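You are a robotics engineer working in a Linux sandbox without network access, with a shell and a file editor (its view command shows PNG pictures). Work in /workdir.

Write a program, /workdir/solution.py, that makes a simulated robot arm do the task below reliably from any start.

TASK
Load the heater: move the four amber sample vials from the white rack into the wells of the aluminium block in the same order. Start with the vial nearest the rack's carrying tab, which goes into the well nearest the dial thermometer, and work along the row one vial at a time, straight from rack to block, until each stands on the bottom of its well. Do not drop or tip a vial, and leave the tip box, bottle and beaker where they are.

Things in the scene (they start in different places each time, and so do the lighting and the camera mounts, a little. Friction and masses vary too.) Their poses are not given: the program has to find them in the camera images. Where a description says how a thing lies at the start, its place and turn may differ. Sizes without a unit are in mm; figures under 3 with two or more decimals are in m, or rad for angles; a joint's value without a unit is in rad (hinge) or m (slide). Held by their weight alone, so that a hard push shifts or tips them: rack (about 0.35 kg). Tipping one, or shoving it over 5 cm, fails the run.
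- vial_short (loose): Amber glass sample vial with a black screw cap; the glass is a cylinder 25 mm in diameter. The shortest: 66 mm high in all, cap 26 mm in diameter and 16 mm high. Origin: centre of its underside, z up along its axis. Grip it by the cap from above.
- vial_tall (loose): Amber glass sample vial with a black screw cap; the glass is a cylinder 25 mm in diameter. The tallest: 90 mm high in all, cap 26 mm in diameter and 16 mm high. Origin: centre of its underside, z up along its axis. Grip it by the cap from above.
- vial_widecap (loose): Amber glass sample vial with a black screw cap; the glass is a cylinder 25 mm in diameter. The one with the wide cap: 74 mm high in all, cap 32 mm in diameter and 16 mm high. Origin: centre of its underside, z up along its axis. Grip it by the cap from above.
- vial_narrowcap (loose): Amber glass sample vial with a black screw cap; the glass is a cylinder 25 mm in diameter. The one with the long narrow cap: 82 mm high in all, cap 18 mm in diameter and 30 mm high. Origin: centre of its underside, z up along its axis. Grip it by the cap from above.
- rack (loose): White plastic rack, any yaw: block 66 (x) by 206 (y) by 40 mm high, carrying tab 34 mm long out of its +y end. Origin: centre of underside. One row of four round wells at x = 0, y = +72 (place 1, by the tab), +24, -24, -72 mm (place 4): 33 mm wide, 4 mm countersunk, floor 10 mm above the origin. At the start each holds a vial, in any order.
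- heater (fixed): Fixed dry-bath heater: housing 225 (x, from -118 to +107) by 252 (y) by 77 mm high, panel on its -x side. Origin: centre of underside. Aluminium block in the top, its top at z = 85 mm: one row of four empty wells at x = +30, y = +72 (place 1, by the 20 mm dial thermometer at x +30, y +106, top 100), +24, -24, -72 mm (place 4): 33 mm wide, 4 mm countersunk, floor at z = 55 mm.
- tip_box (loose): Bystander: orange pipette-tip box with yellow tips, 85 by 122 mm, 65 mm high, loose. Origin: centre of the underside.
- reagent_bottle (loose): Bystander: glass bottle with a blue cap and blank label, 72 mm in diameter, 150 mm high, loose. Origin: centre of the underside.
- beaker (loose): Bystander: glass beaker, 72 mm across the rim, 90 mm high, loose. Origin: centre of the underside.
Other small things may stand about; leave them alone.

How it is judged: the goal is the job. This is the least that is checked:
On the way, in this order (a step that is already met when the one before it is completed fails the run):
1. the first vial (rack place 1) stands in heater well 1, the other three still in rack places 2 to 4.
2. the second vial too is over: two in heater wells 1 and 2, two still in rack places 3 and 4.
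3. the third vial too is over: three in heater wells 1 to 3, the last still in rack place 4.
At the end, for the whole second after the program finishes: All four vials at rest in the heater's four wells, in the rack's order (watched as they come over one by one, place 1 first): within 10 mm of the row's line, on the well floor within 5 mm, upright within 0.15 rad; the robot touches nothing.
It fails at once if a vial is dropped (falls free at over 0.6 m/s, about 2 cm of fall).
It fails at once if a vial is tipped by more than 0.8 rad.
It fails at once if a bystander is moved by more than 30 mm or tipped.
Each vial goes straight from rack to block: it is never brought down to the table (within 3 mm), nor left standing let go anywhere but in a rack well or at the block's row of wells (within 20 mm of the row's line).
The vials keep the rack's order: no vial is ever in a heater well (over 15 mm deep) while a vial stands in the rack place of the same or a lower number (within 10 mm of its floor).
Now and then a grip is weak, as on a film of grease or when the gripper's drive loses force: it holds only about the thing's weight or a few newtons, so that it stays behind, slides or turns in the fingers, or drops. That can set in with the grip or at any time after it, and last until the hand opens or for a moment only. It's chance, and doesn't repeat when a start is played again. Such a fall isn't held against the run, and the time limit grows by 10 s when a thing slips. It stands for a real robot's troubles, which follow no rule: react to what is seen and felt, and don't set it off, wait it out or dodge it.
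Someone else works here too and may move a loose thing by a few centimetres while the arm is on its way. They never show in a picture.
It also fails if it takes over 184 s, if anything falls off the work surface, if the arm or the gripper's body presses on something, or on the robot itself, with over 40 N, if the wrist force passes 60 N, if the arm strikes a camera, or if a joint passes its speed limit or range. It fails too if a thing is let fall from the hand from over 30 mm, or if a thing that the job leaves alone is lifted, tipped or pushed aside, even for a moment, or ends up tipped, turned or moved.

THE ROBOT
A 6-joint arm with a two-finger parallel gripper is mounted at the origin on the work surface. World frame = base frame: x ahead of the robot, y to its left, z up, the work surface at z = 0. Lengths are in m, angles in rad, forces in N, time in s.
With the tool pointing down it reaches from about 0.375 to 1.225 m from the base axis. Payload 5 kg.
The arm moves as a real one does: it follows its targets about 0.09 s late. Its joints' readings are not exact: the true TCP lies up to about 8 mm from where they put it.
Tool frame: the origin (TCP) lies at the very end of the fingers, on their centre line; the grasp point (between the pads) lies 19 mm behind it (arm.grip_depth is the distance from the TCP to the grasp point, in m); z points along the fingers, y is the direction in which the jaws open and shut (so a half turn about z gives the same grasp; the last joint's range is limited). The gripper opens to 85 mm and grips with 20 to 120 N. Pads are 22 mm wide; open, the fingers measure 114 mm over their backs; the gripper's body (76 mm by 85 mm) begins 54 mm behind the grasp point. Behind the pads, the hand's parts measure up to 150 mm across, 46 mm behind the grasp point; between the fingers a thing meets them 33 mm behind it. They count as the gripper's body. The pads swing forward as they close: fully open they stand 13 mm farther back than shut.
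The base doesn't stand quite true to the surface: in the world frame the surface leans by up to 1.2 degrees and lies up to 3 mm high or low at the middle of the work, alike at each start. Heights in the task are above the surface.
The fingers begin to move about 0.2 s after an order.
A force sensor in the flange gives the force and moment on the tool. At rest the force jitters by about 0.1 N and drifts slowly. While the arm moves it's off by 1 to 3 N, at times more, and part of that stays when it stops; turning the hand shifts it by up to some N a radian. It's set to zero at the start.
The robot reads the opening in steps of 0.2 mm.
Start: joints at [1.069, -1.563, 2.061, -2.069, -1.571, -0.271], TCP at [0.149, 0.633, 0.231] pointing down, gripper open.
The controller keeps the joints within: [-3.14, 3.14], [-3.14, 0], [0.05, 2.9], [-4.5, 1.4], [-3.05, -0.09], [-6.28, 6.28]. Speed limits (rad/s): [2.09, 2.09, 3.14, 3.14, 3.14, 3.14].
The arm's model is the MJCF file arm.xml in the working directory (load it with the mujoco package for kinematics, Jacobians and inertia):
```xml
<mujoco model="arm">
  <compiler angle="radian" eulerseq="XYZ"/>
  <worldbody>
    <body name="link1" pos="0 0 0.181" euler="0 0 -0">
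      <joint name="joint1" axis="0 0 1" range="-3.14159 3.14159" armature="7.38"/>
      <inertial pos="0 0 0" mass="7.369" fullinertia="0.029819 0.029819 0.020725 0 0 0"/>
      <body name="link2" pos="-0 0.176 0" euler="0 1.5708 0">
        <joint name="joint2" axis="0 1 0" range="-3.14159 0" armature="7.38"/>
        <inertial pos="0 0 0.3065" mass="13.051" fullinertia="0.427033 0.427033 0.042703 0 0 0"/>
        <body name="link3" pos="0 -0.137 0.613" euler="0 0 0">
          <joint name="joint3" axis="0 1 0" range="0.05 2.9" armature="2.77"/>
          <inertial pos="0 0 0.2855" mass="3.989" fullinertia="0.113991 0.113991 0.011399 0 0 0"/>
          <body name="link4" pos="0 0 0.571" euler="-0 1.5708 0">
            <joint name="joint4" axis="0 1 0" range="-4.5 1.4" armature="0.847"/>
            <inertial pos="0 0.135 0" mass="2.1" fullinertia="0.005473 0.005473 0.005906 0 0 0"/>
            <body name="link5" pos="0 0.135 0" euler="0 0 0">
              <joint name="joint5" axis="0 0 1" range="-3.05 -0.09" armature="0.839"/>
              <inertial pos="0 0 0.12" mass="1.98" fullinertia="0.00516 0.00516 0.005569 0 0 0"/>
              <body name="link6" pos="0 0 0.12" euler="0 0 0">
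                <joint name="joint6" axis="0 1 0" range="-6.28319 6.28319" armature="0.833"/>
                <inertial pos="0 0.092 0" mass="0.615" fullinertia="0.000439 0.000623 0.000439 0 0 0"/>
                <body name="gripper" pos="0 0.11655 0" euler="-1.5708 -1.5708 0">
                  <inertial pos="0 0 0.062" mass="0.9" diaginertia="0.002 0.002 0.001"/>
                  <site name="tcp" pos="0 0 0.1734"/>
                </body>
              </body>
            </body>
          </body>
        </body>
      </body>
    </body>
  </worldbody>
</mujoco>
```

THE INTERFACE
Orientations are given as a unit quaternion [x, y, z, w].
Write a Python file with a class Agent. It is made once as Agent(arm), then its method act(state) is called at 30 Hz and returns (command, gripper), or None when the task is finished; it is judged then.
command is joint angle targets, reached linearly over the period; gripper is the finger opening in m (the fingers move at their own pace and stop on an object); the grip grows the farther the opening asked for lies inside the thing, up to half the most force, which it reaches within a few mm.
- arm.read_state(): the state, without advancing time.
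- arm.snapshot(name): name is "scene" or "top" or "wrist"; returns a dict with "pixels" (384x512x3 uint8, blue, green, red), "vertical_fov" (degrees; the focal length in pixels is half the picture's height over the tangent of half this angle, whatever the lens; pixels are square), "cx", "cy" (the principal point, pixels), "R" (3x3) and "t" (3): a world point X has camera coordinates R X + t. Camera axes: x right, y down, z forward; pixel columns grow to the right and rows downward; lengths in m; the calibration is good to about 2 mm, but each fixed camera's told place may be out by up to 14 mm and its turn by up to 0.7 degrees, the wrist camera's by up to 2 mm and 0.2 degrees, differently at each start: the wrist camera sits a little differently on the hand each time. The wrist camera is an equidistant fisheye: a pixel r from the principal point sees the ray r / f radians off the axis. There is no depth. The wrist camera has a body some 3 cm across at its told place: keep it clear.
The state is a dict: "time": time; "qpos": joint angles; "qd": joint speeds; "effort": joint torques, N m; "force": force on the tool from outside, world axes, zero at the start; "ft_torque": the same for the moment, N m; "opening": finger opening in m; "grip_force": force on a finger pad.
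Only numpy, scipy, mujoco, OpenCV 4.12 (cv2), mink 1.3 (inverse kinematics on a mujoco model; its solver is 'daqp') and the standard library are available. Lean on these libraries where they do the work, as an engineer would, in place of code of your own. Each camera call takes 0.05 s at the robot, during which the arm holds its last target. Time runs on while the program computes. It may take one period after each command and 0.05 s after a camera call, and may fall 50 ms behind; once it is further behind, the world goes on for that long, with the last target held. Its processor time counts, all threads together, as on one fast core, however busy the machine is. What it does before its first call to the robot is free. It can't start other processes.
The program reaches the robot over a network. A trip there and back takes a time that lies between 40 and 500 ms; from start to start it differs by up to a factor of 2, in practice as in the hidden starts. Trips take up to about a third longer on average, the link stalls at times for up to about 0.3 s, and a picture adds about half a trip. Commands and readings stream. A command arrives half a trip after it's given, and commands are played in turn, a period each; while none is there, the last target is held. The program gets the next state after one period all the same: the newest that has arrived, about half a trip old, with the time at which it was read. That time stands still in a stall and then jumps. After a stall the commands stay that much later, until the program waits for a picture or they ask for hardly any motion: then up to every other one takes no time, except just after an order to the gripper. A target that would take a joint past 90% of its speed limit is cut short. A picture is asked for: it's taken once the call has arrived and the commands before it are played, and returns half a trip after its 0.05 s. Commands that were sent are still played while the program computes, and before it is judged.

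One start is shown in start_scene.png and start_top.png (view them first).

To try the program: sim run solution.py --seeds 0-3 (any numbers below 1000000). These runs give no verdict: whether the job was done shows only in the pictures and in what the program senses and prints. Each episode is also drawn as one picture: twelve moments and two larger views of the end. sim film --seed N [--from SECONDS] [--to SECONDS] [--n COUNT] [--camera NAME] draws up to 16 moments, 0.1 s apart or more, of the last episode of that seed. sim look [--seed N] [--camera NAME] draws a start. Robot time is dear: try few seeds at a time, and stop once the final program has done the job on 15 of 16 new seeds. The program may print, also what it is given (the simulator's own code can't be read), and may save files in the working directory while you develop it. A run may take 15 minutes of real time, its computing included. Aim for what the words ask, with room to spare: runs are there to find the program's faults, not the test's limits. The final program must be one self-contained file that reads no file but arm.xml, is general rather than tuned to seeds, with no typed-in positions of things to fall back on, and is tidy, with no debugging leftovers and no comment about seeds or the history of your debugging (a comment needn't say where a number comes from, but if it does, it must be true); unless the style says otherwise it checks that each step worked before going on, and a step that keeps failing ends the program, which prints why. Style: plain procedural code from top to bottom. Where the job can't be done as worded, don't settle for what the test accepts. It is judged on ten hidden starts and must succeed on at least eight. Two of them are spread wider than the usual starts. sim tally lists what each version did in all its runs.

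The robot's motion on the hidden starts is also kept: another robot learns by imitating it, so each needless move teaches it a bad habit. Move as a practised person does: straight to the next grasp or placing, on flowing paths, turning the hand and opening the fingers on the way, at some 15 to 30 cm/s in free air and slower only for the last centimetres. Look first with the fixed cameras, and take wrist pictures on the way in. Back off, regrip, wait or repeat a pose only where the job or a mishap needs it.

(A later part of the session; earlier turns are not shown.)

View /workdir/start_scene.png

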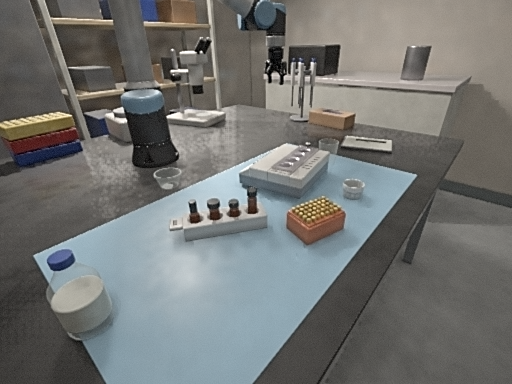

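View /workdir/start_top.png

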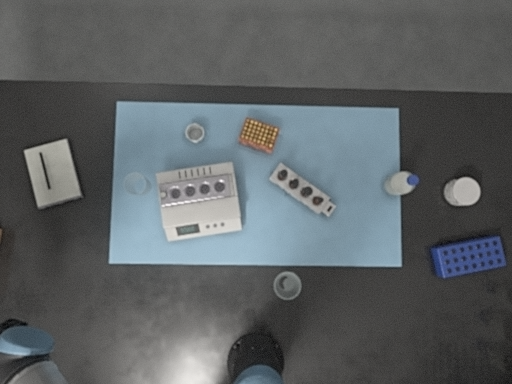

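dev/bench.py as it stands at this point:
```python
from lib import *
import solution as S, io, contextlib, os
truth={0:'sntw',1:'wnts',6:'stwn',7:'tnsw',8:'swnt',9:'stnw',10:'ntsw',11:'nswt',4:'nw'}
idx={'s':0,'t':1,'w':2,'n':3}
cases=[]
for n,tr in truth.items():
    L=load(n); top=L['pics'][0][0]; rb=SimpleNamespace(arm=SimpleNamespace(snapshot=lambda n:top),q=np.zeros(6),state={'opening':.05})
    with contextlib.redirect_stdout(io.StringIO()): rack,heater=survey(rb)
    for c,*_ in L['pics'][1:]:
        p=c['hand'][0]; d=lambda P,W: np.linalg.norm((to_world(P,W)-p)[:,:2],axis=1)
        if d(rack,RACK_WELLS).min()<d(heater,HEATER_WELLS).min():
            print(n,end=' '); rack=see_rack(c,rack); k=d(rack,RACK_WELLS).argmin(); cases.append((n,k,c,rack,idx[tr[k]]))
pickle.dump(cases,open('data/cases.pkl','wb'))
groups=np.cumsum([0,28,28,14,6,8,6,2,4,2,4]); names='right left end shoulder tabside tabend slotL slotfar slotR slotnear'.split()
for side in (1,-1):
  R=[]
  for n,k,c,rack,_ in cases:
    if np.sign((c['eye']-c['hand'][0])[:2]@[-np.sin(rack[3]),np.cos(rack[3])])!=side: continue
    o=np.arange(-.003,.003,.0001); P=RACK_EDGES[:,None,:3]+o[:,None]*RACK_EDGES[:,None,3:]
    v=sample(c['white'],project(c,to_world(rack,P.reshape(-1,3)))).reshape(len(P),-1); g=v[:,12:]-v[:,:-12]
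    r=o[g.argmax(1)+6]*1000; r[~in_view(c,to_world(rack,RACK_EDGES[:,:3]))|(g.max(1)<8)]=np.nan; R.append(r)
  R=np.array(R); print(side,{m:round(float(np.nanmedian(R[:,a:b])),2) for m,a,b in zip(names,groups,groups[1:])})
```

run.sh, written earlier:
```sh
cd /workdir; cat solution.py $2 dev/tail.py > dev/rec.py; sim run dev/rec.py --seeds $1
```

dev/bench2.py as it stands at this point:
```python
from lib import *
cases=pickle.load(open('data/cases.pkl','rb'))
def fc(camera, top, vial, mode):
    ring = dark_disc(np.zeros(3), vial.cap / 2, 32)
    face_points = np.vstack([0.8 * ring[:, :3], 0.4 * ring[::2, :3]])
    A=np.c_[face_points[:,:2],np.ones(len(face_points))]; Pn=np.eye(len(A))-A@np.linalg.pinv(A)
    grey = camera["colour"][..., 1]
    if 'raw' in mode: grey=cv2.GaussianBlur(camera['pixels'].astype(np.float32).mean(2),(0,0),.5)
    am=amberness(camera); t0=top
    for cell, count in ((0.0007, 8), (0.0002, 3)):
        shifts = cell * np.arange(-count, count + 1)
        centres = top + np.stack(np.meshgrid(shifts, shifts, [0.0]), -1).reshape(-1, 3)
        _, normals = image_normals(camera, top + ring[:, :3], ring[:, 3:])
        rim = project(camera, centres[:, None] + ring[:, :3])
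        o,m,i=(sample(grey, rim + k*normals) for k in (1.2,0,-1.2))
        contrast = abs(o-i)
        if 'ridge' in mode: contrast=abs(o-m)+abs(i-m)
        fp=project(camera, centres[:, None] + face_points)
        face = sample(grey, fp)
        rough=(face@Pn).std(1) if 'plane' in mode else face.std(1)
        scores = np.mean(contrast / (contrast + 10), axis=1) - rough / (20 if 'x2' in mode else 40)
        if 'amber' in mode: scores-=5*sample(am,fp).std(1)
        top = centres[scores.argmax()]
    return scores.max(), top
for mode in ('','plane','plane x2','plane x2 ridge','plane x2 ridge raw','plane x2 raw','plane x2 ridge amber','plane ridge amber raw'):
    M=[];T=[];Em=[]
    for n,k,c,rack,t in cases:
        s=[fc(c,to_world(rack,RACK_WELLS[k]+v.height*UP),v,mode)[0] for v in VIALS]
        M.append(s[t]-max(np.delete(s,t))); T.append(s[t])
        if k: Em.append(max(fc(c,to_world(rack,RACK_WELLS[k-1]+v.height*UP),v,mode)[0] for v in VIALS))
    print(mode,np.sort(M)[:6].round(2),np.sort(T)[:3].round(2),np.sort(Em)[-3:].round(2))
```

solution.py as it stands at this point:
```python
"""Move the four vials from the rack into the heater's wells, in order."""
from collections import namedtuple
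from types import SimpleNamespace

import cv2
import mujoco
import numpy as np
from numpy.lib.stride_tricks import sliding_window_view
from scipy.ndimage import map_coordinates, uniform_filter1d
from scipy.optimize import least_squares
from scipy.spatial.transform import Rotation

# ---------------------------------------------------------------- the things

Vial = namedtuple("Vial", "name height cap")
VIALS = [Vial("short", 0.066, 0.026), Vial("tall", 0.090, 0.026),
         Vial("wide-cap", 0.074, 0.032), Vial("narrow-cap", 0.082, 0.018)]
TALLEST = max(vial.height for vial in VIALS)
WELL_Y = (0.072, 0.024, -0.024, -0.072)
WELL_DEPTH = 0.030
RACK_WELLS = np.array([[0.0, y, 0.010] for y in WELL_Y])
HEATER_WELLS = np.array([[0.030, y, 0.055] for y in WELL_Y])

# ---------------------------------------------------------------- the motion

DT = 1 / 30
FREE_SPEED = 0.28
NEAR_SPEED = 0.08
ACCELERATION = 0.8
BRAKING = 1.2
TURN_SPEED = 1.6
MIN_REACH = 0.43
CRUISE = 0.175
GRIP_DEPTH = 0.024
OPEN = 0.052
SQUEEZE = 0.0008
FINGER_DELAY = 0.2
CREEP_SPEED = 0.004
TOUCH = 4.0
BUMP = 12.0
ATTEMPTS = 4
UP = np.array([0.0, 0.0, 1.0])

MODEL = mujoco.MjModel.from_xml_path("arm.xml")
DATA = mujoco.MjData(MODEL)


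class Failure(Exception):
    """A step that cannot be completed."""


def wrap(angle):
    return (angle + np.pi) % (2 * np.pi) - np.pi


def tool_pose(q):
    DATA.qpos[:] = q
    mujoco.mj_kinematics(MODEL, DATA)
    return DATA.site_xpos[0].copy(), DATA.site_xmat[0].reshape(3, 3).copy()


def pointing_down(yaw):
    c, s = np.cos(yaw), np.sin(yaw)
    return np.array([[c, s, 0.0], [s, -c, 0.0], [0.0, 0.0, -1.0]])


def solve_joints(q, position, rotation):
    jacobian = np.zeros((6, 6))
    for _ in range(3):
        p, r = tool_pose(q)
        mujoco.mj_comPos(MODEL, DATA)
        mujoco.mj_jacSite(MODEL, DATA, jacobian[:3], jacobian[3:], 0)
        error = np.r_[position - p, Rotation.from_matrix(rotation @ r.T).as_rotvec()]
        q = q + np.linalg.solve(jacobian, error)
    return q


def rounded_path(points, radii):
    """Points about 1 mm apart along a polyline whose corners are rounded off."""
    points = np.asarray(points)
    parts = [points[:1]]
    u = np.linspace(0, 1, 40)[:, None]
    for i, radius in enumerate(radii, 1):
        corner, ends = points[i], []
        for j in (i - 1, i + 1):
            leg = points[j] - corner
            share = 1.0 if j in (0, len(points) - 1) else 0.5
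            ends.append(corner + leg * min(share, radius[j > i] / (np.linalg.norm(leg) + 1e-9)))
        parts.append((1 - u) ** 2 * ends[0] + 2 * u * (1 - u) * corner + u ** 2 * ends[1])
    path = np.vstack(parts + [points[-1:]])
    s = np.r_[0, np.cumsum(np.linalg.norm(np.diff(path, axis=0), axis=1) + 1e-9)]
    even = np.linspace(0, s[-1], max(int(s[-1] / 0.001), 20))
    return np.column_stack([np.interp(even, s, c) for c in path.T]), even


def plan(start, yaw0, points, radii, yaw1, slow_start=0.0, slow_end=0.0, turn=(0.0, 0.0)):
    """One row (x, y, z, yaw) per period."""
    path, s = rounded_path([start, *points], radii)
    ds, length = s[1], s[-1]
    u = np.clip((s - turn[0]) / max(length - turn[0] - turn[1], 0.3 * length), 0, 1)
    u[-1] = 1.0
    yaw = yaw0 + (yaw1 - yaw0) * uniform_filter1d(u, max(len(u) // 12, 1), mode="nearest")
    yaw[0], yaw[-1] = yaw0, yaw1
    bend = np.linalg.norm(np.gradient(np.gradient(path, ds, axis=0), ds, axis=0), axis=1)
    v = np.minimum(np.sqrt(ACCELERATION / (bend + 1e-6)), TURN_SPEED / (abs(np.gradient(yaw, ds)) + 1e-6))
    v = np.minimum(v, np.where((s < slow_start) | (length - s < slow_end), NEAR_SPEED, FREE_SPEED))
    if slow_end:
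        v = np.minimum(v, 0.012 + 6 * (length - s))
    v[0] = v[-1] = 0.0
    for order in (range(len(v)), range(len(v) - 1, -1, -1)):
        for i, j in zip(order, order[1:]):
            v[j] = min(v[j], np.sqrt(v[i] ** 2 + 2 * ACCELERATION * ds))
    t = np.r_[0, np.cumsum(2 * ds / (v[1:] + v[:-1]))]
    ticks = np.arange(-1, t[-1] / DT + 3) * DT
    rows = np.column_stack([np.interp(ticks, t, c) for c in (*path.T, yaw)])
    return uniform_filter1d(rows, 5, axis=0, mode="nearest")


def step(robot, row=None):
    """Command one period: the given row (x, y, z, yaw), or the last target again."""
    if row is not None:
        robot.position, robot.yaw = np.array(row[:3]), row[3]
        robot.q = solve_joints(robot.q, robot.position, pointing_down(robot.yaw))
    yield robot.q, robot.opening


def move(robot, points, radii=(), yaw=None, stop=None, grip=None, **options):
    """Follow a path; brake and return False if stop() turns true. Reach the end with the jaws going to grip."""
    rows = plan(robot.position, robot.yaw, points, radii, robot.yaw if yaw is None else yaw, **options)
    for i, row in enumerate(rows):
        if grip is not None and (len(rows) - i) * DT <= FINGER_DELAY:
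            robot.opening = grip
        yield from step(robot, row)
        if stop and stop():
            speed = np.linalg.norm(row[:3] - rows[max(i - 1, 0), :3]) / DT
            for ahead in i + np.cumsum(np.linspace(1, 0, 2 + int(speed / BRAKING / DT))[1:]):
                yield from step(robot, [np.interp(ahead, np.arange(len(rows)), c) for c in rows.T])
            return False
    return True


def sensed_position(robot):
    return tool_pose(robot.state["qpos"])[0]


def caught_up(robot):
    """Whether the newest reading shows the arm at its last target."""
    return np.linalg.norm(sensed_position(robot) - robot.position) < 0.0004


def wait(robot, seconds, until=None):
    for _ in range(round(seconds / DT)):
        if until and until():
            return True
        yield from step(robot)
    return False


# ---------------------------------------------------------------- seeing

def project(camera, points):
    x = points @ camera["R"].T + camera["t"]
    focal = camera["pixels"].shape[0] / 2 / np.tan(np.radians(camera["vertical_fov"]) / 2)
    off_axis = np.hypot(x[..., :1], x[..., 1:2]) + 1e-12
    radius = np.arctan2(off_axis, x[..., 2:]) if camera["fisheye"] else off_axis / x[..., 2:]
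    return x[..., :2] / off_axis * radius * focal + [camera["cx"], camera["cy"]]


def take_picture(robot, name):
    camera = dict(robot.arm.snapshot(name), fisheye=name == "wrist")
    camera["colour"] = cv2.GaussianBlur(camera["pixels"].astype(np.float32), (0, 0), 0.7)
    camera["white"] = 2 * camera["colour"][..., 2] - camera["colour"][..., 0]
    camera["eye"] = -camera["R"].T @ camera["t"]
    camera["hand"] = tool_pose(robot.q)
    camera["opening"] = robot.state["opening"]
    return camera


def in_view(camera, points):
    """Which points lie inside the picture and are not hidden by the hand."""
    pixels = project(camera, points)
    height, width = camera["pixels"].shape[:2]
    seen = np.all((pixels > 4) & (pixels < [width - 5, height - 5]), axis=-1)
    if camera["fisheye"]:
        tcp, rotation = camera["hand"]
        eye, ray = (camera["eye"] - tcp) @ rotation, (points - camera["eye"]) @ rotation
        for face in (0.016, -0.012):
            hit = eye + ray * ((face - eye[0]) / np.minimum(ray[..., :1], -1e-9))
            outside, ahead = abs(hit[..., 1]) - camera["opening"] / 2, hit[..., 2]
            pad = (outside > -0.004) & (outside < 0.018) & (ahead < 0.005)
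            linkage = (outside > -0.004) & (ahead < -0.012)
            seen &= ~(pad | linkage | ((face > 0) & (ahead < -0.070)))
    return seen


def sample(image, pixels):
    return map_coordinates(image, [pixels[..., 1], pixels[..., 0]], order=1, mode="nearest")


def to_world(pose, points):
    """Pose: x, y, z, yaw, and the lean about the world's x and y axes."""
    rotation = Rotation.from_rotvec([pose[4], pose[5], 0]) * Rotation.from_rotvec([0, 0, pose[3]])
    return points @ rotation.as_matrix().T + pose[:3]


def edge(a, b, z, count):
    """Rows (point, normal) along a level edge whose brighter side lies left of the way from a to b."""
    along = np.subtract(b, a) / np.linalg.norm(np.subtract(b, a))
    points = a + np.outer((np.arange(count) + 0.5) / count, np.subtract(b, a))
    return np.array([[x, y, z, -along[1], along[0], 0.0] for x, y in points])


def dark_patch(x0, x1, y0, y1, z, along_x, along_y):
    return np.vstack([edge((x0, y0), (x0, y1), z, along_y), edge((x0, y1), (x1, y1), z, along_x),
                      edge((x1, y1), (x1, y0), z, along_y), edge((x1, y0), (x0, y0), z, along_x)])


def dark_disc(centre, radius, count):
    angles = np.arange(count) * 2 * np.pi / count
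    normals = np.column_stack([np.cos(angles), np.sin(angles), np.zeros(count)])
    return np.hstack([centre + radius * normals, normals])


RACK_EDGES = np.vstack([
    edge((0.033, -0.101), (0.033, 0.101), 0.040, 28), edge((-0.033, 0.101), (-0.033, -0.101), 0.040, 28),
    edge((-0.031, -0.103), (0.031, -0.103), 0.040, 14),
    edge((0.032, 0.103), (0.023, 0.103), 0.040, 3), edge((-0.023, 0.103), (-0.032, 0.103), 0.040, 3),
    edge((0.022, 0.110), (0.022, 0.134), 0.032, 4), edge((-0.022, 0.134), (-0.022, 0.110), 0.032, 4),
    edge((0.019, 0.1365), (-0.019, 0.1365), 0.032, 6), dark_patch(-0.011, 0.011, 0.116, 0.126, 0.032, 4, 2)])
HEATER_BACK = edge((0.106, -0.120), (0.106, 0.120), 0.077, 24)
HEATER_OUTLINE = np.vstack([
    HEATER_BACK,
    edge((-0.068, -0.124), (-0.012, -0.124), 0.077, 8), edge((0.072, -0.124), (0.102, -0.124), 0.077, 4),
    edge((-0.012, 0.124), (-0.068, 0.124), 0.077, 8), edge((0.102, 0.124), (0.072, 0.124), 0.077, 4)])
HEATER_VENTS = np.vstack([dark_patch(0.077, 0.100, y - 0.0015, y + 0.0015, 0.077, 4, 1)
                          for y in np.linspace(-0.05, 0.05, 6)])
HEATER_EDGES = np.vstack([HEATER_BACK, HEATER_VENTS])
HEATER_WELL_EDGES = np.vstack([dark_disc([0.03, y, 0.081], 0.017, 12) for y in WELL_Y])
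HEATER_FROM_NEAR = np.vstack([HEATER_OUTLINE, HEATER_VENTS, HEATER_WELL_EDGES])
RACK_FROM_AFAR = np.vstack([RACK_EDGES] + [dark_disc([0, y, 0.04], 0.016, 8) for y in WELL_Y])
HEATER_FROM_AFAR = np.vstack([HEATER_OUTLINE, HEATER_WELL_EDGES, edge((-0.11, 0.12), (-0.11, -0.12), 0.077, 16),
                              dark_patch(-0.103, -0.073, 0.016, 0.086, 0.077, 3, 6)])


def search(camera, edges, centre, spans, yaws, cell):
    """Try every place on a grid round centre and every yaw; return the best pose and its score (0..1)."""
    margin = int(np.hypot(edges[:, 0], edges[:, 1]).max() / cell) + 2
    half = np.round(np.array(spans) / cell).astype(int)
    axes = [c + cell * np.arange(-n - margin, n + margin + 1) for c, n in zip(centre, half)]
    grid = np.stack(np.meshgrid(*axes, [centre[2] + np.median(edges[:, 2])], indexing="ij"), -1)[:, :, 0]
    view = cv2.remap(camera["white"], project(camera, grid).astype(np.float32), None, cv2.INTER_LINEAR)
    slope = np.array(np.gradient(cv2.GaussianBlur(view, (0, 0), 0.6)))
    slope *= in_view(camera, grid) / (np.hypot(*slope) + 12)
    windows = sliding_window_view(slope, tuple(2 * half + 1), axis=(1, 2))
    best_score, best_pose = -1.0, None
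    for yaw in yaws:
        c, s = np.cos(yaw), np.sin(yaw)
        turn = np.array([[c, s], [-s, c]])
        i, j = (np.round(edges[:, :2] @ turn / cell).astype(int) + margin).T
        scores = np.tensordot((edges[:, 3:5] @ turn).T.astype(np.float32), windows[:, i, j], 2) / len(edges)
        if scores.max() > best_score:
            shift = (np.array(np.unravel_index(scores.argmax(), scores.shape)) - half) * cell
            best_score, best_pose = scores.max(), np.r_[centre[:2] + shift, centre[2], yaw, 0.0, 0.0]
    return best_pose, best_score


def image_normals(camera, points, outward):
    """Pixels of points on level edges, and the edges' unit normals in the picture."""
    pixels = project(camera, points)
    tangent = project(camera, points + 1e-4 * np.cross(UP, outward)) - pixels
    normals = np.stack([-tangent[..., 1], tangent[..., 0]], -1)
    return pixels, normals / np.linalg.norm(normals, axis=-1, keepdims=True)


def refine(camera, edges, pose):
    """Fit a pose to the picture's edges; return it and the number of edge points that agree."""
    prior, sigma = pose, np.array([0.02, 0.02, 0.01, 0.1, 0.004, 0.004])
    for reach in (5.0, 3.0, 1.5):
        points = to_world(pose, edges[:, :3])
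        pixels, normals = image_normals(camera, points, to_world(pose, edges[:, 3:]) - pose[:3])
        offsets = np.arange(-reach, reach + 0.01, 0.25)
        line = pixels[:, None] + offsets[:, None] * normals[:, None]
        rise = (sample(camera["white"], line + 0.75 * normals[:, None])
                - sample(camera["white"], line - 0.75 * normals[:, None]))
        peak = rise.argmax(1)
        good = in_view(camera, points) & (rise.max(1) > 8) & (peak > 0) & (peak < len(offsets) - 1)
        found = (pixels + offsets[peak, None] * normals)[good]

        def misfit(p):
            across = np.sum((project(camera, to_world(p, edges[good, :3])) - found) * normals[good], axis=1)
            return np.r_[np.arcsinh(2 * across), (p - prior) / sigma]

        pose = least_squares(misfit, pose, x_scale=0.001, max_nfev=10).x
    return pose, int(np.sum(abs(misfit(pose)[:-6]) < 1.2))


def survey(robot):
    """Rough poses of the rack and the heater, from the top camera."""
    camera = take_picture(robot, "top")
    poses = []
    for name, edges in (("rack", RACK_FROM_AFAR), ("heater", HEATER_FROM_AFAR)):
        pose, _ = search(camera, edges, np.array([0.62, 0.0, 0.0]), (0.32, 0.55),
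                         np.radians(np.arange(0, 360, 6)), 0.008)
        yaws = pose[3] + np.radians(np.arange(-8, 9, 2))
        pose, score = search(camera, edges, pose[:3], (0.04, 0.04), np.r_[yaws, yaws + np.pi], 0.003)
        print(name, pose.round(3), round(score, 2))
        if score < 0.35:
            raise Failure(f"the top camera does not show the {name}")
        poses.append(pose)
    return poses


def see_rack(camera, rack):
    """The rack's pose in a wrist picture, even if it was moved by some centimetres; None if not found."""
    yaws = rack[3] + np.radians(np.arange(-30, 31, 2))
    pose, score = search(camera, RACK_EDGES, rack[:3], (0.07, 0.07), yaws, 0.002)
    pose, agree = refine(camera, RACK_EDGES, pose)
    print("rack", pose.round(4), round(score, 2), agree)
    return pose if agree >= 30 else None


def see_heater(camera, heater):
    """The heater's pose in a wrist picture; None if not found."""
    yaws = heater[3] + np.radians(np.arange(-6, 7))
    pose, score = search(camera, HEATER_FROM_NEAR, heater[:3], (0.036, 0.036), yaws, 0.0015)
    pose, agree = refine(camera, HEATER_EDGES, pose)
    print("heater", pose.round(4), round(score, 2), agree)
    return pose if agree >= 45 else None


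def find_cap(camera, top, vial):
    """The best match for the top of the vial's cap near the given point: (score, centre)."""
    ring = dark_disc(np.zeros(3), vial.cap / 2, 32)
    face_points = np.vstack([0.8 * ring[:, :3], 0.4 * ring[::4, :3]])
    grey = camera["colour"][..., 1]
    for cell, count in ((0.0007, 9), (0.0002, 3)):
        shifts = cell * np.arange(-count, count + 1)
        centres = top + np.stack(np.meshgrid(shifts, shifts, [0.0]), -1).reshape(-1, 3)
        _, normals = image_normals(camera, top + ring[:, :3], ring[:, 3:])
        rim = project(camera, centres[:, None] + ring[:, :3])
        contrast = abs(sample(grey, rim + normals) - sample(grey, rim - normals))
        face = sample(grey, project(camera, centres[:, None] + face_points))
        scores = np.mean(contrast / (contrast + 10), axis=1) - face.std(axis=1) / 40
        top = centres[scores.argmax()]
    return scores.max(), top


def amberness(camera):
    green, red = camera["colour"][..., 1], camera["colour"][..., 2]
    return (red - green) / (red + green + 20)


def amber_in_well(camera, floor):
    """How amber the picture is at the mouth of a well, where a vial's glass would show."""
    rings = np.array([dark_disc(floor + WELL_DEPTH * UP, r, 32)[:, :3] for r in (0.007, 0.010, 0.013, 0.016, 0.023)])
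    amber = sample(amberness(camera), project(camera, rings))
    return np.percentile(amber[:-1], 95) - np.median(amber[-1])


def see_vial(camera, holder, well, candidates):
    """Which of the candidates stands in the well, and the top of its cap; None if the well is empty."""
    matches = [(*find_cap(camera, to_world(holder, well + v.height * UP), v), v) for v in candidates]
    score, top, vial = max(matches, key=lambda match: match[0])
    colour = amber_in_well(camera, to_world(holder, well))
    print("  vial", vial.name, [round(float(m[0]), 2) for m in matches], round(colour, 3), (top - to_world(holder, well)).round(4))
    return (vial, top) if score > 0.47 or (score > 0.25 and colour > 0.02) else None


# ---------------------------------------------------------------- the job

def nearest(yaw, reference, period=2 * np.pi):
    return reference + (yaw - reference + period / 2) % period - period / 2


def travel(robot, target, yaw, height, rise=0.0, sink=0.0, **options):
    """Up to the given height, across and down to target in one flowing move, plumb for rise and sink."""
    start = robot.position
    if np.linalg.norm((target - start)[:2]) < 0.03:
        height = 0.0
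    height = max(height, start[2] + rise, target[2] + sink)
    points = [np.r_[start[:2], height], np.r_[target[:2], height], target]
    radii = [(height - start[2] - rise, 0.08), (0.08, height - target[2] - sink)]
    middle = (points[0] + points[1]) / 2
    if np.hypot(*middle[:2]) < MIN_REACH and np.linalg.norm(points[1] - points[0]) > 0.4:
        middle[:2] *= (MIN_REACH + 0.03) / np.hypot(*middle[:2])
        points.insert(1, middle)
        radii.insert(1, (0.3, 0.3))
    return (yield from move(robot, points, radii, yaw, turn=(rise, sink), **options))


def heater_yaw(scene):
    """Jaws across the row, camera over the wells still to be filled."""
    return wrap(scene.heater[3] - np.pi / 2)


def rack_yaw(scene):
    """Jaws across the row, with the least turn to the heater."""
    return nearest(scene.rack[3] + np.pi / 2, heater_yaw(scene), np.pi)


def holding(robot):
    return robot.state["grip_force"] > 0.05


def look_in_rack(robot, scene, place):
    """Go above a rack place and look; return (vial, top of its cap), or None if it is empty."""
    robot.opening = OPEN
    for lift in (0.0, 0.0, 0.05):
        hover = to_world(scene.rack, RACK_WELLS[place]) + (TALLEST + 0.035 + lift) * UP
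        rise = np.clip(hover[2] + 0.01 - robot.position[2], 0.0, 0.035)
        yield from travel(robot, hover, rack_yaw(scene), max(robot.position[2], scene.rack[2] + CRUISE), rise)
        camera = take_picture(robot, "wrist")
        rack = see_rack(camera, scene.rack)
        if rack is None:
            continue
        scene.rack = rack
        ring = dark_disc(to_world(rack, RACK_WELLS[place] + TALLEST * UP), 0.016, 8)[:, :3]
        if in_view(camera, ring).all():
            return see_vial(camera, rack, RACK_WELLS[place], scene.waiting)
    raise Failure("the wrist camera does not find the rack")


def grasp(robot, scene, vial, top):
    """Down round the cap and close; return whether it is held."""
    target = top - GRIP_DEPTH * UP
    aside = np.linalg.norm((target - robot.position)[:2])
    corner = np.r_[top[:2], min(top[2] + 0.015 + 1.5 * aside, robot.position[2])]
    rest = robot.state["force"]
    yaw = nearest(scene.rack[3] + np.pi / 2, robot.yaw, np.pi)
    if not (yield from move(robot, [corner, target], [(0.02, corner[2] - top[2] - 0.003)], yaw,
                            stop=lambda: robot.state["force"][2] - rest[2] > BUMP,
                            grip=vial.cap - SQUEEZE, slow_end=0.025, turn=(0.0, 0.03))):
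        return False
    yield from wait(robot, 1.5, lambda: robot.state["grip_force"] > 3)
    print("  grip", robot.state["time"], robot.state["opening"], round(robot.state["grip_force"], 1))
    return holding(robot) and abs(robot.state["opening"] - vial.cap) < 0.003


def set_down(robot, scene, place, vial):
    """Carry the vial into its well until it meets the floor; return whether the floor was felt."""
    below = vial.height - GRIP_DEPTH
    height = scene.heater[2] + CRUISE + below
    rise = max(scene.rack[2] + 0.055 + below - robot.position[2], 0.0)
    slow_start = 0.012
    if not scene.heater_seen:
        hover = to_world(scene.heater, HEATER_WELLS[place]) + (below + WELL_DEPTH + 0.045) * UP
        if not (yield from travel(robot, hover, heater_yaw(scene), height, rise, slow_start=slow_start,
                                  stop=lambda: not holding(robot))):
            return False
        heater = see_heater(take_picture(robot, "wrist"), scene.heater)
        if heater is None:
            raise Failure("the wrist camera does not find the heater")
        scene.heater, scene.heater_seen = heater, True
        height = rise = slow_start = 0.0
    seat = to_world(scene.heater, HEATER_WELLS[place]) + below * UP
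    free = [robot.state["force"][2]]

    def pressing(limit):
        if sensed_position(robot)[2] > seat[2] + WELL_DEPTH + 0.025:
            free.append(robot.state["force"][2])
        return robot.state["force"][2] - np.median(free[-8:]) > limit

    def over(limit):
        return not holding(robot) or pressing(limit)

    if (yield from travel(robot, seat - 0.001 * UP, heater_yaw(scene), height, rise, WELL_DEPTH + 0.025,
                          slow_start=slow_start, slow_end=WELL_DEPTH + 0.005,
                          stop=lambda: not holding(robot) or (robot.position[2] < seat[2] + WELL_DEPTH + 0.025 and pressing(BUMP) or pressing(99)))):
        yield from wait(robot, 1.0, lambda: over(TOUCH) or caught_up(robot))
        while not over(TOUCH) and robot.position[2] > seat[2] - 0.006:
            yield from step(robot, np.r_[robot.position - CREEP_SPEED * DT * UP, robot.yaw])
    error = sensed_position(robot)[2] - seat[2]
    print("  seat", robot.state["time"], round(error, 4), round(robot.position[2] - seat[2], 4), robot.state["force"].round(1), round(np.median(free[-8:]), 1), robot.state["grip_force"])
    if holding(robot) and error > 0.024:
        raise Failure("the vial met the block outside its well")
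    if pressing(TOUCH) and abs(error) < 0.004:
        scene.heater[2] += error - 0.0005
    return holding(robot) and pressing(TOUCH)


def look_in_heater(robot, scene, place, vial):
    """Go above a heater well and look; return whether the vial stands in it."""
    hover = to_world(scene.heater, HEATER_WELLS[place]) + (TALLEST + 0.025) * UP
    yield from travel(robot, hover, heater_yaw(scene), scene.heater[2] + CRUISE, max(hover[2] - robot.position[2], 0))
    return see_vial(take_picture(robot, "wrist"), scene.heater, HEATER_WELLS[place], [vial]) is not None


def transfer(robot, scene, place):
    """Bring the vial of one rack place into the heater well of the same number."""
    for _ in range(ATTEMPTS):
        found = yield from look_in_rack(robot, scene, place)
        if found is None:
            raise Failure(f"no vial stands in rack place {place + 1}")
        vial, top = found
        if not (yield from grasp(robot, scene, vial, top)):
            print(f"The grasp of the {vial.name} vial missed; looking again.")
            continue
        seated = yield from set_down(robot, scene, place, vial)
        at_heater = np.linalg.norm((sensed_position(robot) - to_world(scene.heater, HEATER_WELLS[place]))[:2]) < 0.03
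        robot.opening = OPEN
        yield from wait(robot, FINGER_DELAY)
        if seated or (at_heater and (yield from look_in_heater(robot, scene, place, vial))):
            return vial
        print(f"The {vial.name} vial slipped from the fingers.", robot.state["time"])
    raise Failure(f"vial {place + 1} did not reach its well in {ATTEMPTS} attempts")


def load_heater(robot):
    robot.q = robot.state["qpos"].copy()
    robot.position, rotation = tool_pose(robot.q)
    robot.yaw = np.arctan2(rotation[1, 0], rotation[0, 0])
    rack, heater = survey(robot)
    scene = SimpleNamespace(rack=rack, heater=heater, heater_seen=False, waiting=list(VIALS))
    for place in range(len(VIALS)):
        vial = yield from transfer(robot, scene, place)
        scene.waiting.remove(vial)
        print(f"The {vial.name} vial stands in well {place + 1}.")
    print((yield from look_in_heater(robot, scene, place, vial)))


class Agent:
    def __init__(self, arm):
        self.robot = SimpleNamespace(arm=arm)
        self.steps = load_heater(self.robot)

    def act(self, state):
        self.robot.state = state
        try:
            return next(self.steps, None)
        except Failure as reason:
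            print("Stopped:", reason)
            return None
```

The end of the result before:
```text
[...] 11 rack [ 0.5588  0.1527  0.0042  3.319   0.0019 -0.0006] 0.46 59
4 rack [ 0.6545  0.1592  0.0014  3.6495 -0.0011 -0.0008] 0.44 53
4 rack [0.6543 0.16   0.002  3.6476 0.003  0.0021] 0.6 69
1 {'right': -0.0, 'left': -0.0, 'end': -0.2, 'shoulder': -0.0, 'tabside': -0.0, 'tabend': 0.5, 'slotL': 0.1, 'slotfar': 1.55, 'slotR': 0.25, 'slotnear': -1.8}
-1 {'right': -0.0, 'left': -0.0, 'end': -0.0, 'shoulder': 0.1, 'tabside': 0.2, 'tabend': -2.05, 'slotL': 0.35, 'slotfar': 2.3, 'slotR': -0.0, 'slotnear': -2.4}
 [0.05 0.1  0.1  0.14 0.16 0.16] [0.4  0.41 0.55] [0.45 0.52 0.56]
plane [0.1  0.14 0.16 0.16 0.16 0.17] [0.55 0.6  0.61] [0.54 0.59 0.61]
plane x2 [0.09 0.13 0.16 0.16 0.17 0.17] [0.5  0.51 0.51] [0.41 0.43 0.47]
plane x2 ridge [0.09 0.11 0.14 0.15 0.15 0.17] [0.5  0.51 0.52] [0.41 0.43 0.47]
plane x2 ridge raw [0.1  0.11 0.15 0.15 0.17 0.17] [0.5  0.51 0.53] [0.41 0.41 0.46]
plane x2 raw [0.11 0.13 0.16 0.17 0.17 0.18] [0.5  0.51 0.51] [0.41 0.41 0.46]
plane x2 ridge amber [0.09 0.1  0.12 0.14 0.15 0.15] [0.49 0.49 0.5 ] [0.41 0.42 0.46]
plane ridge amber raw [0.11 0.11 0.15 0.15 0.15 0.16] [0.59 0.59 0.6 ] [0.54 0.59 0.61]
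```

```bash
cd /workdir; python - <<'E'
import re
s=open('solution.py').read()
def rep(a,b):
    global s
    assert s.count(a)==1,a
    s=s.replace(a,b)
def between(a,b,new):
    global s
    i=s.index(a); j=s.index(b,i); s=s[:i]+new+s[j:]
rep('''    edge((0.022, 0.110), (0.022, 0.134), 0.032, 4), edge((-0.022, 0.134), (-0.022, 0.110), 0.032, 4),
    edge((0.019, 0.1365), (-0.019, 0.1365), 0.032, 6), dark_patch(-0.011, 0.011, 0.116, 0.126, 0.032, 4, 2)])''',
'''    edge((0.022, 0.110), (0.022, 0.134), 0.033, 4), edge((-0.022, 0.134), (-0.022, 0.110), 0.033, 4),
    edge((0.019, 0.136), (-0.019, 0.136), 0.036, 6), dark_patch(-0.011, 0.011, 0.1177, 0.1277, 0.033, 4, 2)])''')
rep("0.4 * ring[::4, :3]])\n","0.4 * ring[::2, :3]])\n    shading = np.c_[face_points[:, :2], np.ones(len(face_points))]\n    unshade = np.eye(len(shading)) - shading @ np.linalg.pinv(shading)\n")
rep("face.std(axis=1) / 40","(face @ unshade).std(axis=1) / 20")
rep("if score > 0.47 or (score > 0.25 and colour > 0.02)","if score > 0.55 or (score > 0.25 and colour > 0.015)")
s=re.sub(r'\n *print\((name,|"rack"|"heater"|"  vial"|"  grip").*','',s)
rep("pose, score = search(camera, RACK_EDGES","pose, _ = search(camera, RACK_EDGES")
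rep("pose, score = search(camera, HEATER_FROM_NEAR","pose, _ = search(camera, HEATER_FROM_NEAR")
rep("agree >= 45","agree >= 35")
between("def look_in_rack","def grasp(",'''def look_in_rack(robot, scene, place):
    """Go above a rack place and look; return (vial, top of its cap), or None if the place is empty."""
    for _ in range(ATTEMPTS):
        clearance = 0.035 if scene.rack_seen else 0.060
        hover = to_world(scene.rack, RACK_WELLS[place]) + (TALLEST + clearance) * UP
        rise = np.clip(hover[2] - robot.position[2], 0.0, 0.035) if near(robot, hover) else 0.035 * scene.rack_seen
        yield from travel(robot, hover, rack_yaw(scene), scene.rack[2] + CRUISE, rise)
        camera = take_picture(robot, "wrist")
        rack = see_rack(camera, scene.rack)
        scene.rack_seen = rack is not None
        if scene.rack_seen:
            scene.rack = rack
            cap = dark_disc(to_world(rack, RACK_WELLS[place] + TALLEST * UP), 0.013, 12)[:, :3]
            if in_view(camera, cap).mean() > 0.9:
                return see_vial(camera, rack, RACK_WELLS[place], scene.waiting)
        else:
            yield from stand_back(robot)
            scene.rack = locate(take_picture(robot, "top"), RACK_FROM_AFAR, "rack")
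    raise Failure("the wrist camera does not find the rack")


def stand_back(robot):
    """Swing the hand back to where it started, out of the top camera's view of the work."""
    yield from travel(robot, robot.home, robot.yaw, robot.home[2], max(0.14 - robot.position[2], 0.0))


''')
between("def survey(","def see_rack",'''def locate(camera, edges, name):
    """The rough pose of a thing anywhere in front of the robot, from the top camera."""
    pose, _ = search(camera, edges, WORK_CENTRE, WORK_SPANS, np.radians(np.arange(0, 360, 6)), 0.008)
    yaws = pose[3] + np.radians(np.arange(-8, 9, 2))
    pose, score = search(camera, edges, pose[:3], (0.04, 0.04), np.r_[yaws, yaws + np.pi], 0.003)
    if score < 0.33:
        raise Failure(f"the top camera does not show the {name}")
    return pose


''')
rep("CRUISE = 0.175","CRUISE = 0.175\nWORK_CENTRE = np.array([0.62, 0.0, 0.0])\nWORK_SPANS = (0.32, 0.55)")
rep('''    if np.linalg.norm((target - start)[:2]) < 0.03:
        height = 0.0
''','''    if near(robot, target):
        height = 0.0
''')
rep("def travel(",'''def near(robot, point):
    return np.linalg.norm((point - robot.position)[:2]) < 0.035


def travel(''')
between("def set_down(","class Agent",'''def still_held(robot, vial):
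    """After the pads went slack, pinch to tell a weak grip from empty fingers."""
    robot.opening = vial.cap - 0.007
    yield from wait(robot, 1.2, lambda: robot.state["opening"] < vial.cap - 0.005 or robot.state["grip_force"] > 5)
    if robot.state["opening"] < vial.cap - 0.004:
        return False
    robot.opening = vial.cap - SQUEEZE
    return True


def carry(robot, scene, target, below, stop, **options):
    """Travel to the heater with a vial whose foot hangs this far below the fingertips."""
    if near(robot, target):
        rise = max(target[2] - robot.position[2], 0.0)
    else:
        rise = max(scene.rack[2] + 0.055 + below - robot.position[2], 0.0)
    return (yield from travel(robot, target, heater_yaw(scene), scene.heater[2] + CRUISE + below, rise,
                              stop=stop, slow_start=min(rise, 0.012), **options))


def lower(robot, scene, seat, below):
    """Carry the vial down into a well until it meets something; return whether it was felt to."""
    plumb = WELL_DEPTH + 0.025
    free = [robot.state["force"][2]]

    def met(force):
        position = sensed_position(robot)
        if position[2] > seat[2] + plumb or np.linalg.norm((position - seat)[:2]) > 0.01:
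            free.append(robot.state["force"][2])
            return not holding(robot)
        return not holding(robot) or robot.state["force"][2] - np.median(free[-8:]) > force

    if (yield from carry(robot, scene, seat - 0.001 * UP, below, lambda: met(BUMP),
                         sink=plumb, slow_end=WELL_DEPTH + 0.005)):
        yield from wait(robot, 1.2, lambda: met(TOUCH) or caught_up(robot))
        while not met(TOUCH) and robot.position[2] > seat[2] - 0.006:
            yield from step(robot, np.r_[robot.position - CREEP_SPEED * DT * UP, robot.yaw])
        return met(TOUCH)
    return True


def set_down(robot, scene, place, vial):
    """Bring the held vial onto the floor of its well; return whether the floor was felt."""
    below = vial.height - GRIP_DEPTH
    for _ in range(ATTEMPTS):
        if not holding(robot) and not (yield from still_held(robot, vial)):
            return False
        if not scene.heater_seen:
            hover = to_world(scene.heater, HEATER_WELLS[place]) + (below + WELL_DEPTH + 0.045) * UP
            if not (yield from carry(robot, scene, hover, below, lambda: not holding(robot))):
                continue
            heater = see_heater(take_picture(robot, "wrist"), scene.heater)
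            if heater is None:
                continue
            scene.heater, scene.heater_seen = heater, True
        seat = to_world(scene.heater, HEATER_WELLS[place]) + below * UP
        felt = yield from lower(robot, scene, seat, below)
        short = sensed_position(robot)[2] - seat[2]
        if not holding(robot):
            continue
        if short < GRIP_DEPTH:
            if felt and abs(short) < 0.004:
                scene.heater[2] += short - 0.0005
            return felt
        print(f"The {vial.name} vial met the block beside its well; looking again.")
        yield from wait(robot, 0.6, lambda: caught_up(robot))
        below = np.clip(robot.position[2] - seat[2] + below - WELL_DEPTH, WELL_DEPTH + 0.008, below)
        scene.heater_seen = False
    raise Failure(f"the {vial.name} vial cannot be brought into well {place + 1}")


def look_in_heater(robot, scene, place, vial):
    """Go above a heater well and look; return whether the vial stands in it."""
    hover = to_world(scene.heater, HEATER_WELLS[place]) + (TALLEST + 0.025) * UP
    yield from travel(robot, hover, heater_yaw(scene), scene.heater[2] + CRUISE, max(hover[2] - robot.position[2], 0.0))
    camera = take_picture(robot, "wrist")
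    heater = scene.heater if scene.heater_seen else see_heater(camera, scene.heater)
    return heater is not None and see_vial(camera, heater, HEATER_WELLS[place], [vial]) is not None


def transfer(robot, scene, place):
    """Bring the vial of one rack place into the heater well of the same number; return which vial it is."""
    for _ in range(ATTEMPTS):
        found = yield from look_in_rack(robot, scene, place)
        if found is None:
            raise Failure(f"no vial stands in rack place {place + 1}")
        vial, top = found
        gripped = yield from grasp(robot, scene, vial, top)
        seated = gripped and (yield from set_down(robot, scene, place, vial))
        robot.opening = OPEN
        yield from wait(robot, FINGER_DELAY)
        if seated and len(scene.waiting) > 1:
            return vial
        if near(robot, to_world(scene.heater, HEATER_WELLS[place])):
            if (yield from look_in_heater(robot, scene, place, vial)) or seated:
                return vial
        print(f"The {vial.name} vial {'slipped from the fingers' if gripped else 'was missed'}; looking again.")
    raise Failure(f"the vial of place {place + 1} did not reach its well in {ATTEMPTS} attempts")


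def load_heater(robot):
    robot.q = robot.state["qpos"].copy()
    robot.home, rotation = tool_pose(robot.q)
    robot.position, robot.yaw, robot.opening = robot.home, np.arctan2(rotation[1, 0], rotation[0, 0]), OPEN
    camera = take_picture(robot, "top")
    scene = SimpleNamespace(rack=locate(camera, RACK_FROM_AFAR, "rack"), rack_seen=False,
                            heater=locate(camera, HEATER_FROM_AFAR, "heater"), heater_seen=False,
                            waiting=list(VIALS))
    for place in range(len(VIALS)):
        vial = yield from transfer(robot, scene, place)
        scene.waiting.remove(vial)
        print(f"The {vial.name} vial stands in well {place + 1}.")


''')
open('solution.py','w').write(s)
E
cat >> dev/tail.py <<'E'
def _spy(name,fmt):
    f=globals()[name]
    def g(*a,**k):
        r=f(*a,**k); print('   ',name,fmt(a,r)); return r
    globals()[name]=g
_spy('locate',lambda a,r:r[:4].round(3))
_spy('refine',lambda a,r:(r[0].round(4),r[1]))
def _sv(a,r):
    return [round(float(find_cap(a[0],to_world(a[1],a[2]+v.height*UP),v)[0]),2) for v in a[3]],round(float(amber_in_well(a[0],to_world(a[1],a[2]))),3),r and (r[0].name,(1000*(r[1]-to_world(a[1],a[2]))[:2]).round(1))
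_spy('see_vial',_sv)
_lw=lower
def lower(robot,scene,seat,below):
    r=yield from _lw(robot,scene,seat,below)
    print('    lower',robot.state['time'],r,round(1000*(sensed_position(robot)[2]-seat[2]),1),robot.state['force'].round(1),round(robot.state['grip_force'],1)); return r
E
cat >> dev/lib.py <<'E'
def survey(rb):
    c=take_picture(rb,'top'); return locate(c,RACK_FROM_AFAR,'rack'),locate(c,HEATER_FROM_AFAR,'heater')
E
python dev/bench.py | tail -14; bash dev/run.sh 12-19 | grep -v drawn | sed 's/peaks (.*limit)//'
```

```text
0 0 0 0 1 1 1 1 6 6 6 6 7 7 7 7 8 8 8 8 9 9 9 9 10 10 10 10 11 11 11 11 11 4 4 1 {'right': -0.0, 'left': -0.0, 'end': -0.2, 'shoulder': -0.3, 'tabside': 0.1, 'tabend': 0.25, 'slotL': -0.0, 'slotfar': -0.15, 'slotR': 0.15, 'slotnear': -0.1}
-1 {'right': -0.0, 'left': -0.0, 'end': -0.0, 'shoulder': -0.1, 'tabside': 0.15, 'tabend': -0.15, 'slotL': 0.2, 'slotfar': 2.3, 'slotR': -0.05, 'slotnear': -2.4}
seed 12: ran (37.46 s, 0.51 s of it while the program computed)
  : {'wrist_N': 23.42, 'joint_speed': 0.52}
  printed:
    LOG 14
        locate [ 0.543 -0.144  0.     4.259]
        locate [0.516 0.219 0.    6.109]
        refine (array([ 0.5498, -0.1561,  0.0023,  4.2612,  0.0002,  0.0018]), 67)
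        see_vial ([0.64, 0.32, -0.44, 0.41], 0.107, ('short', array([-2. , -0.5])))
        refine (array([ 0.5198,  0.2111,  0.0081,  6.08  ,  0.001 , -0.0006]), 77)
        lower 11.6 True -0.1 [-0.8  0.2 13.7] 12.3
    The short vial stands in well 1.
        refine (array([ 0.5499, -0.1564,  0.0026,  4.2627,  0.0007,  0.0019]), 78)
        see_vial ([0.61, -0.01, 0.33], 0.125, ('tall', array([-0. ,  0.8])))
        lower 19.6833 True 0.2 [1.5 0.4 5.8] 11.9
    The tall vial stands in well 2.
        refine (array([ 0.55  , -0.1567,  0.0035,  4.2629,  0.0013, -0.0001]), 84)
        see_vial ([0.59, 0.31], 0.113, ('wide-cap', array([-1.4, -1.3])))
        lower 27.3417 True 0.4 [-1.   0.1 17.1] 13.1
    The wide-cap vial stands in well 3.
        refine (array([ 0.5495, -0.1568,  0.0038,  4.2626,  0.0003, -0.0003]), 65)
        see_vial ([0.44], 0.131, ('narrow-cap', array([ 1.7, -3. ])))
        lower 34.8167 True -0.0 [ 0.9 -0.4 10. ] 12.4
        see_vial ([0.33], 0.134, ('narrow-cap', array([0.4, 0.6])))
    The narrow-cap vial stands in well 4.
seed 13: ran (36.94 s, 0.28 s of it while the program computed)
  : {'wrist_N': 25.11, 'joint_speed': 0.33}
  printed:
    LOG 12
        locate [ 0.543 -0.099  0.     4.782]
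        locate [0.564 0.219 0.    6.039]
        refine (array([ 0.5341, -0.1104,  0.0017,  4.7781,  0.0004, -0.0002]), 76)
        see_vial ([0.67, -0.28, -0.07, 0.37], 0.037, ('short', array([-1.4, -2.8])))
        refine (array([0.5547, 0.2065, 0.0073, 6.032 , 0.0005, 0.0006]), 65)
        lower 11.05 True -0.6 [ 4.  -0.6  7.3] 12.1
    The short vial stands in well 1.
        refine (array([ 0.5329, -0.111 ,  0.003 ,  4.7788,  0.001 , -0.0039]), 82)
        see_vial ([0.65, 0.0, 0.34], 0.053, ('tall', array([ 1. , -0.8])))
        lower 19.0 True 1.0 [ 3.8 -1.9 17.3] 12.7
    The tall vial stands in well 2.
        refine (array([ 0.5327, -0.1114,  0.0025,  4.7783,  0.    , -0.0008]), 63)
        see_vial ([0.66, 0.3], 0.043, ('wide-cap', array([1.1, 0.9])))
        lower 26.85 True -0.6 [ 3.1 -0.5  7.9] 12.6
    The wide-cap vial stands in well 3.
        refine (array([ 0.5327, -0.1119,  0.0028,  4.7783, -0.0001, -0.0002]), 50)
        see_vial ([0.53], 0.063, ('narrow-cap', array([ 1.6, -1.6])))
        lower 34.2667 True 0.1 [ 4.  -1.1  9.4] 12.7
        see_vial ([0.25], 0.049, ('narrow-cap', array([-0.7, -0.7])))
    The narrow-cap vial stands in well 4.
seed 14: ran (38.76 s, 0.38 s of it while the program computed)
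  : {'wrist_N': 24.99, 'joint_speed': 0.32}
  printed:
    LOG 15
        locate [ 0.574 -0.131  0.     2.269]
        locate [0.545 0.192 0.    0.14 ]
        refine (array([ 0.5803, -0.147 ,  0.0006,  2.2573,  0.0003, -0.0008]), 58)
        see_vial ([0.64, 0.27, 0.22, 0.37], 0.022, ('short', array([-1.5, -0.5])))
        refine (array([ 0.5538,  0.183 ,  0.0075,  0.095 ,  0.001 , -0.0003]), 73)
        lower 12.35 True -1.3 [-1.8  0.3  6.1] 12.2
    The short vial stands in well 1.
        refine (array([ 0.5799, -0.147 ,  0.0012,  2.2537,  0.0006, -0.0005]), 78)
        see_vial ([0.41, 0.56, 0.29], 0.031, ('wide-cap', array([-0.7,  1.2])))
        lower 20.6333 True 0.2 [-2.5  0.4  6.8] 12.7
    The wide-cap vial stands in well 2.
        refine (array([ 0.5799, -0.1466,  0.0025,  2.2546,  0.001 , -0.002 ]), 82)
        see_vial ([0.56, 0.34], 0.036, ('tall', array([-3.2, -1.3])))
        lower 28.2417 True 0.7 [-2.7  0.8 18.3] 12.8
    The tall vial stands in well 3.
        refine (array([ 0.5804, -0.1456,  0.0018,  2.2553, -0.0003,  0.0003]), 66)
        see_vial ([0.6], 0.056, ('narrow-cap', array([-1.9,  0.2])))
        lower 35.9667 True -1.0 [-1.4  0.6  5. ] 12.7
        see_vial ([0.4], 0.086, ('narrow-cap', array([-0.9, -0.1])))
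    The narrow-cap vial stands in well 4.
seed 15: ran (40.37 s, 0.47 s of it while the program computed)
  : {'wrist_N': 24.83, 'joint_speed': 0.29}
  printed:
    LOG 13
        locate [0.428 0.277 0.    3.421]
        locate [ 0.535 -0.202  0.     6.213]
        refine (array([0.4358, 0.2713, 0.0078, 3.416 , 0.003 , 0.0006]), 60)
        see_vial ([0.35, 0.49, 0.68, 0.3], 0.024, ('wide-cap', array([-1.9, -3.2])))
        refine (array([ 0.5395, -0.2116,  0.0028,  6.1938,  0.0003, -0.0002]), 63)
        lower 9.95 True 0.2 [-2.8 -3.1  6. ] 12.8
    The wide-cap vial stands in well 1.
        refine (array([0.4354, 0.2713, 0.0075, 3.4192, 0.0044, 0.0011]), 81)
        see_vial ([0.63, 0.14, 0.35], 0.044, ('short', array([-2.3,  0.4])))
        lower 18.6 True -0.9 [-3.  -3.4  4.2] 12.3
    The short vial stands in well 2.
        refine (array([0.4351, 0.272 , 0.0087, 3.419 , 0.0064, 0.001 ]), 83)
        see_vial ([-0.5, 0.53], 0.049, ('narrow-cap', array([ 1.5, -1.9])))
        lower 27.55 True 0.5 [-3.5 -2.1 15.5] 13.4
    The narrow-cap vial stands in well 3.
        refine (array([0.4346, 0.2728, 0.008 , 3.4191, 0.0028, 0.0013]), 61)
        see_vial ([0.65], 0.045, ('tall', array([-1.6, -2. ])))
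        lower 37.775 True -1.2 [-2.2 -3.1  5.3] 12.3
        see_vial ([0.42], 0.046, ('tall', array([0.4, 0.9])))
    The tall vial stands in well 4.
seed 16: ran (37.61 s, 0.37 s of it while the program computed)
  : {'wrist_N': 22.37, 'joint_speed': 0.31}
  printed:
    LOG 16
        locate [ 0.535 -0.163  0.     5.341]
        locate [0.524 0.173 0.    0.175]
        refine (array([ 0.5479, -0.1538,  0.0029,  5.3225,  0.0007,  0.0001]), 93)
        see_vial ([0.36, 0.47, 0.67, 0.3], 0.044, ('wide-cap', array([-1.1, -2.4])))
        refine (array([0.5382, 0.1865, 0.008 , 0.1655, 0.0011, 0.001 ]), 77)
        lower 11.1417 True -0.2 [-5.3  5.3 11.9] 13.2
    The wide-cap vial stands in well 1.
        refine (array([ 0.5478, -0.1541,  0.0031,  5.3225,  0.0011, -0.0014]), 87)
        see_vial ([0.05, -0.14, 0.48], 0.07, ('narrow-cap', array([ 1.1, -0.4])))
        lower 19.225 True 0.2 [-4.6  4.5 14.8] 13.3
    The narrow-cap vial stands in well 2.
        refine (array([ 0.5474, -0.1549,  0.0027,  5.3224,  0.    ,  0.0001]), 63)
        see_vial ([0.43, 0.62], 0.061, ('tall', array([-1.4,  0.5])))
        lower 26.975 True -0.2 [-2.7  5.5  9.8] 12.1
    The tall vial stands in well 3.
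        refine (array([ 0.5432, -0.1582,  0.0026,  5.3226, -0.0001,  0.    ]), 50)
        see_vial ([0.59], 0.046, ('short', array([3.7, 3.5])))
        lower 34.75 True -0.0 [-5.1  5.  12.5] 12.6
        see_vial ([0.52], 0.077, ('short', array([-0.4, -0.1])))
    The short vial stands in well 4.
seed 17: ran (38.29 s, 0.26 s of it while the program computed)
  : {'wrist_N': 29.31, 'joint_speed': 0.39}
  printed:
    LOG 17
        locate [0.564 0.197 0.    5.445]
        locate [ 0.497 -0.181  0.     0.07 ]
        refine (array([ 0.584 ,  0.184 ,  0.0058,  5.4453,  0.0018, -0.002 ]), 71)
        refine (array([ 0.5837,  0.1839,  0.0061,  5.4478,  0.0027, -0.0021]), 71)
        see_vial ([0.67, -0.65, -0.4, 0.41], 0.078, ('short', array([-2.7, -0.7])))
        refine (array([ 0.5156, -0.2014,  0.0034,  0.0496, -0.0003,  0.0015]), 72)
        lower 11.7 True -1.4 [-0.4 -3.7  6.7] 12.4
    The short vial stands in well 1.
        refine (array([ 0.5833,  0.1829,  0.0074,  5.4478,  0.0039, -0.0041]), 82)
        see_vial ([0.56, -0.15, 0.33], 0.093, ('tall', array([ 1.7, -2. ])))
        lower 19.4583 True 1.3 [-1.7 -3.1 21.9] 13.1
    The tall vial stands in well 2.
        refine (array([ 0.5832,  0.1822,  0.0067,  5.4464,  0.0023, -0.0025]), 62)
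        see_vial ([0.58, 0.31], 0.05, ('wide-cap', array([-1.3, -2.6])))
        lower 27.3667 True -0.2 [-1.9 -3.  12.5] 13.1
    The wide-cap vial stands in well 3.
        refine (array([ 0.5833,  0.1816,  0.0066,  5.4459,  0.0008, -0.0008]), 50)
        see_vial ([0.55], 0.116, ('narrow-cap', array([-0.3, -1. ])))
        lower 35.55 True 0.3 [-0.4 -1.8  9.3] 12.7
        see_vial ([0.44], 0.108, ('narrow-cap', array([-0.1,  0.5])))
    The narrow-cap vial stands in well 4.
seed 18: ran (41.63 s, 0.5 s of it while the program computed)
  : {'wrist_N': 27.79, 'joint_speed': 0.31}
  printed:
    LOG 18
        locate [ 0.607 -0.245  0.     3.665]
        locate [0.527 0.205 0.    0.035]
        refine (array([ 0.609 , -0.2584,  0.0007,  3.6531,  0.0004,  0.001 ]), 69)
        see_vial ([0.55, 0.66, 0.07, 0.3], 0.065, ('tall', array([1.8, 0.7])))
        refine (array([ 0.5281,  0.2008,  0.0073,  0.0301,  0.0005, -0.0001]), 74)
        lower 12.8917 True 0.6 [ 3.4 -3.7 10. ] 12.3
    The tall vial stands in well 1.
        refine (array([ 0.6093, -0.2594,  0.0005,  3.6556, -0.0014, -0.0003]), 75)
        see_vial ([0.67, -0.2, 0.38], 0.068, ('short', array([-0.5, -1.8])))
        lower 22.2833 True -0.6 [ 2.3 -2.9  7.9] 12.1
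    The short vial stands in well 2.
        refine (array([ 0.6093, -0.2594,  0.0022,  3.6545,  0.0013, -0.0003]), 80)
        see_vial ([-0.39, 0.52], 0.106, ('narrow-cap', array([ 0.5, -1.1])))
        lower 30.7917 True 0.8 [ 1.2 -2.2 18.4] 13.3
    The narrow-cap vial stands in well 3.
        refine (array([ 0.6087, -0.2586,  0.0019,  3.6565, -0.0006, -0.0007]), 61)
        see_vial ([0.72], 0.051, ('wide-cap', array([ 0.8, -2.1])))
        lower 38.8333 True -0.7 [ 3.  -2.6  6.7] 12.5
        see_vial ([0.54], 0.098, ('wide-cap', array([0.2, 0.2])))
    The wide-cap vial stands in well 4.
seed 19: ran (38.97 s, 0.52 s of it while the program computed)
  : {'wrist_N': 27.81, 'joint_speed': 0.31}
  printed:
    LOG 19
        locate [ 0.583 -0.179  0.     3.526]
        locate [0.532 0.221 0.    0.035]
        refine (array([ 0.577 , -0.197 ,  0.0001,  3.5092,  0.001 ,  0.0012]), 71)
        see_vial ([0.06, -0.08, -0.31, 0.55], 0.092, ('narrow-cap', array([-0.4, -2.7])))
        refine (array([0.5302, 0.2105, 0.0064, 0.0109, 0.0002, 0.0008]), 73)
        lower 12.3917 True 0.4 [-1.7 -2.   5.4] 13.0
    The narrow-cap vial stands in well 1.
        refine (array([ 0.5768, -0.1973,  0.0002,  3.5118,  0.0027,  0.0009]), 80)
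        see_vial ([0.43, 0.63, 0.15], 0.094, ('tall', array([-0.1, -1.1])))
        lower 21.05 True -0.5 [-1.7 -2.1  6.6] 12.3
    The tall vial stands in well 2.
        refine (array([ 0.5768, -0.1975,  0.0013,  3.5126,  0.0042,  0.0003]), 78)
        see_vial ([0.6, -0.23], 0.093, ('short', array([ 0.5, -0.5])))
        lower 29.0 True 0.4 [-3.6 -2.9 14.1] 13.3
    The short vial stands in well 3.
        refine (array([ 0.5764, -0.1966,  0.0012,  3.5146,  0.0018,  0.0007]), 60)
        see_vial ([0.68], 0.087, ('wide-cap', array([ 2.3, -1.1])))
        lower 36.2833 True -0.5 [-1.9 -2.   4.2] 12.9
        see_vial ([0.57], 0.107, ('wide-cap', array([-0.1,  0.5])))
    The wide-cap vial stands in well 4.
8 run
```

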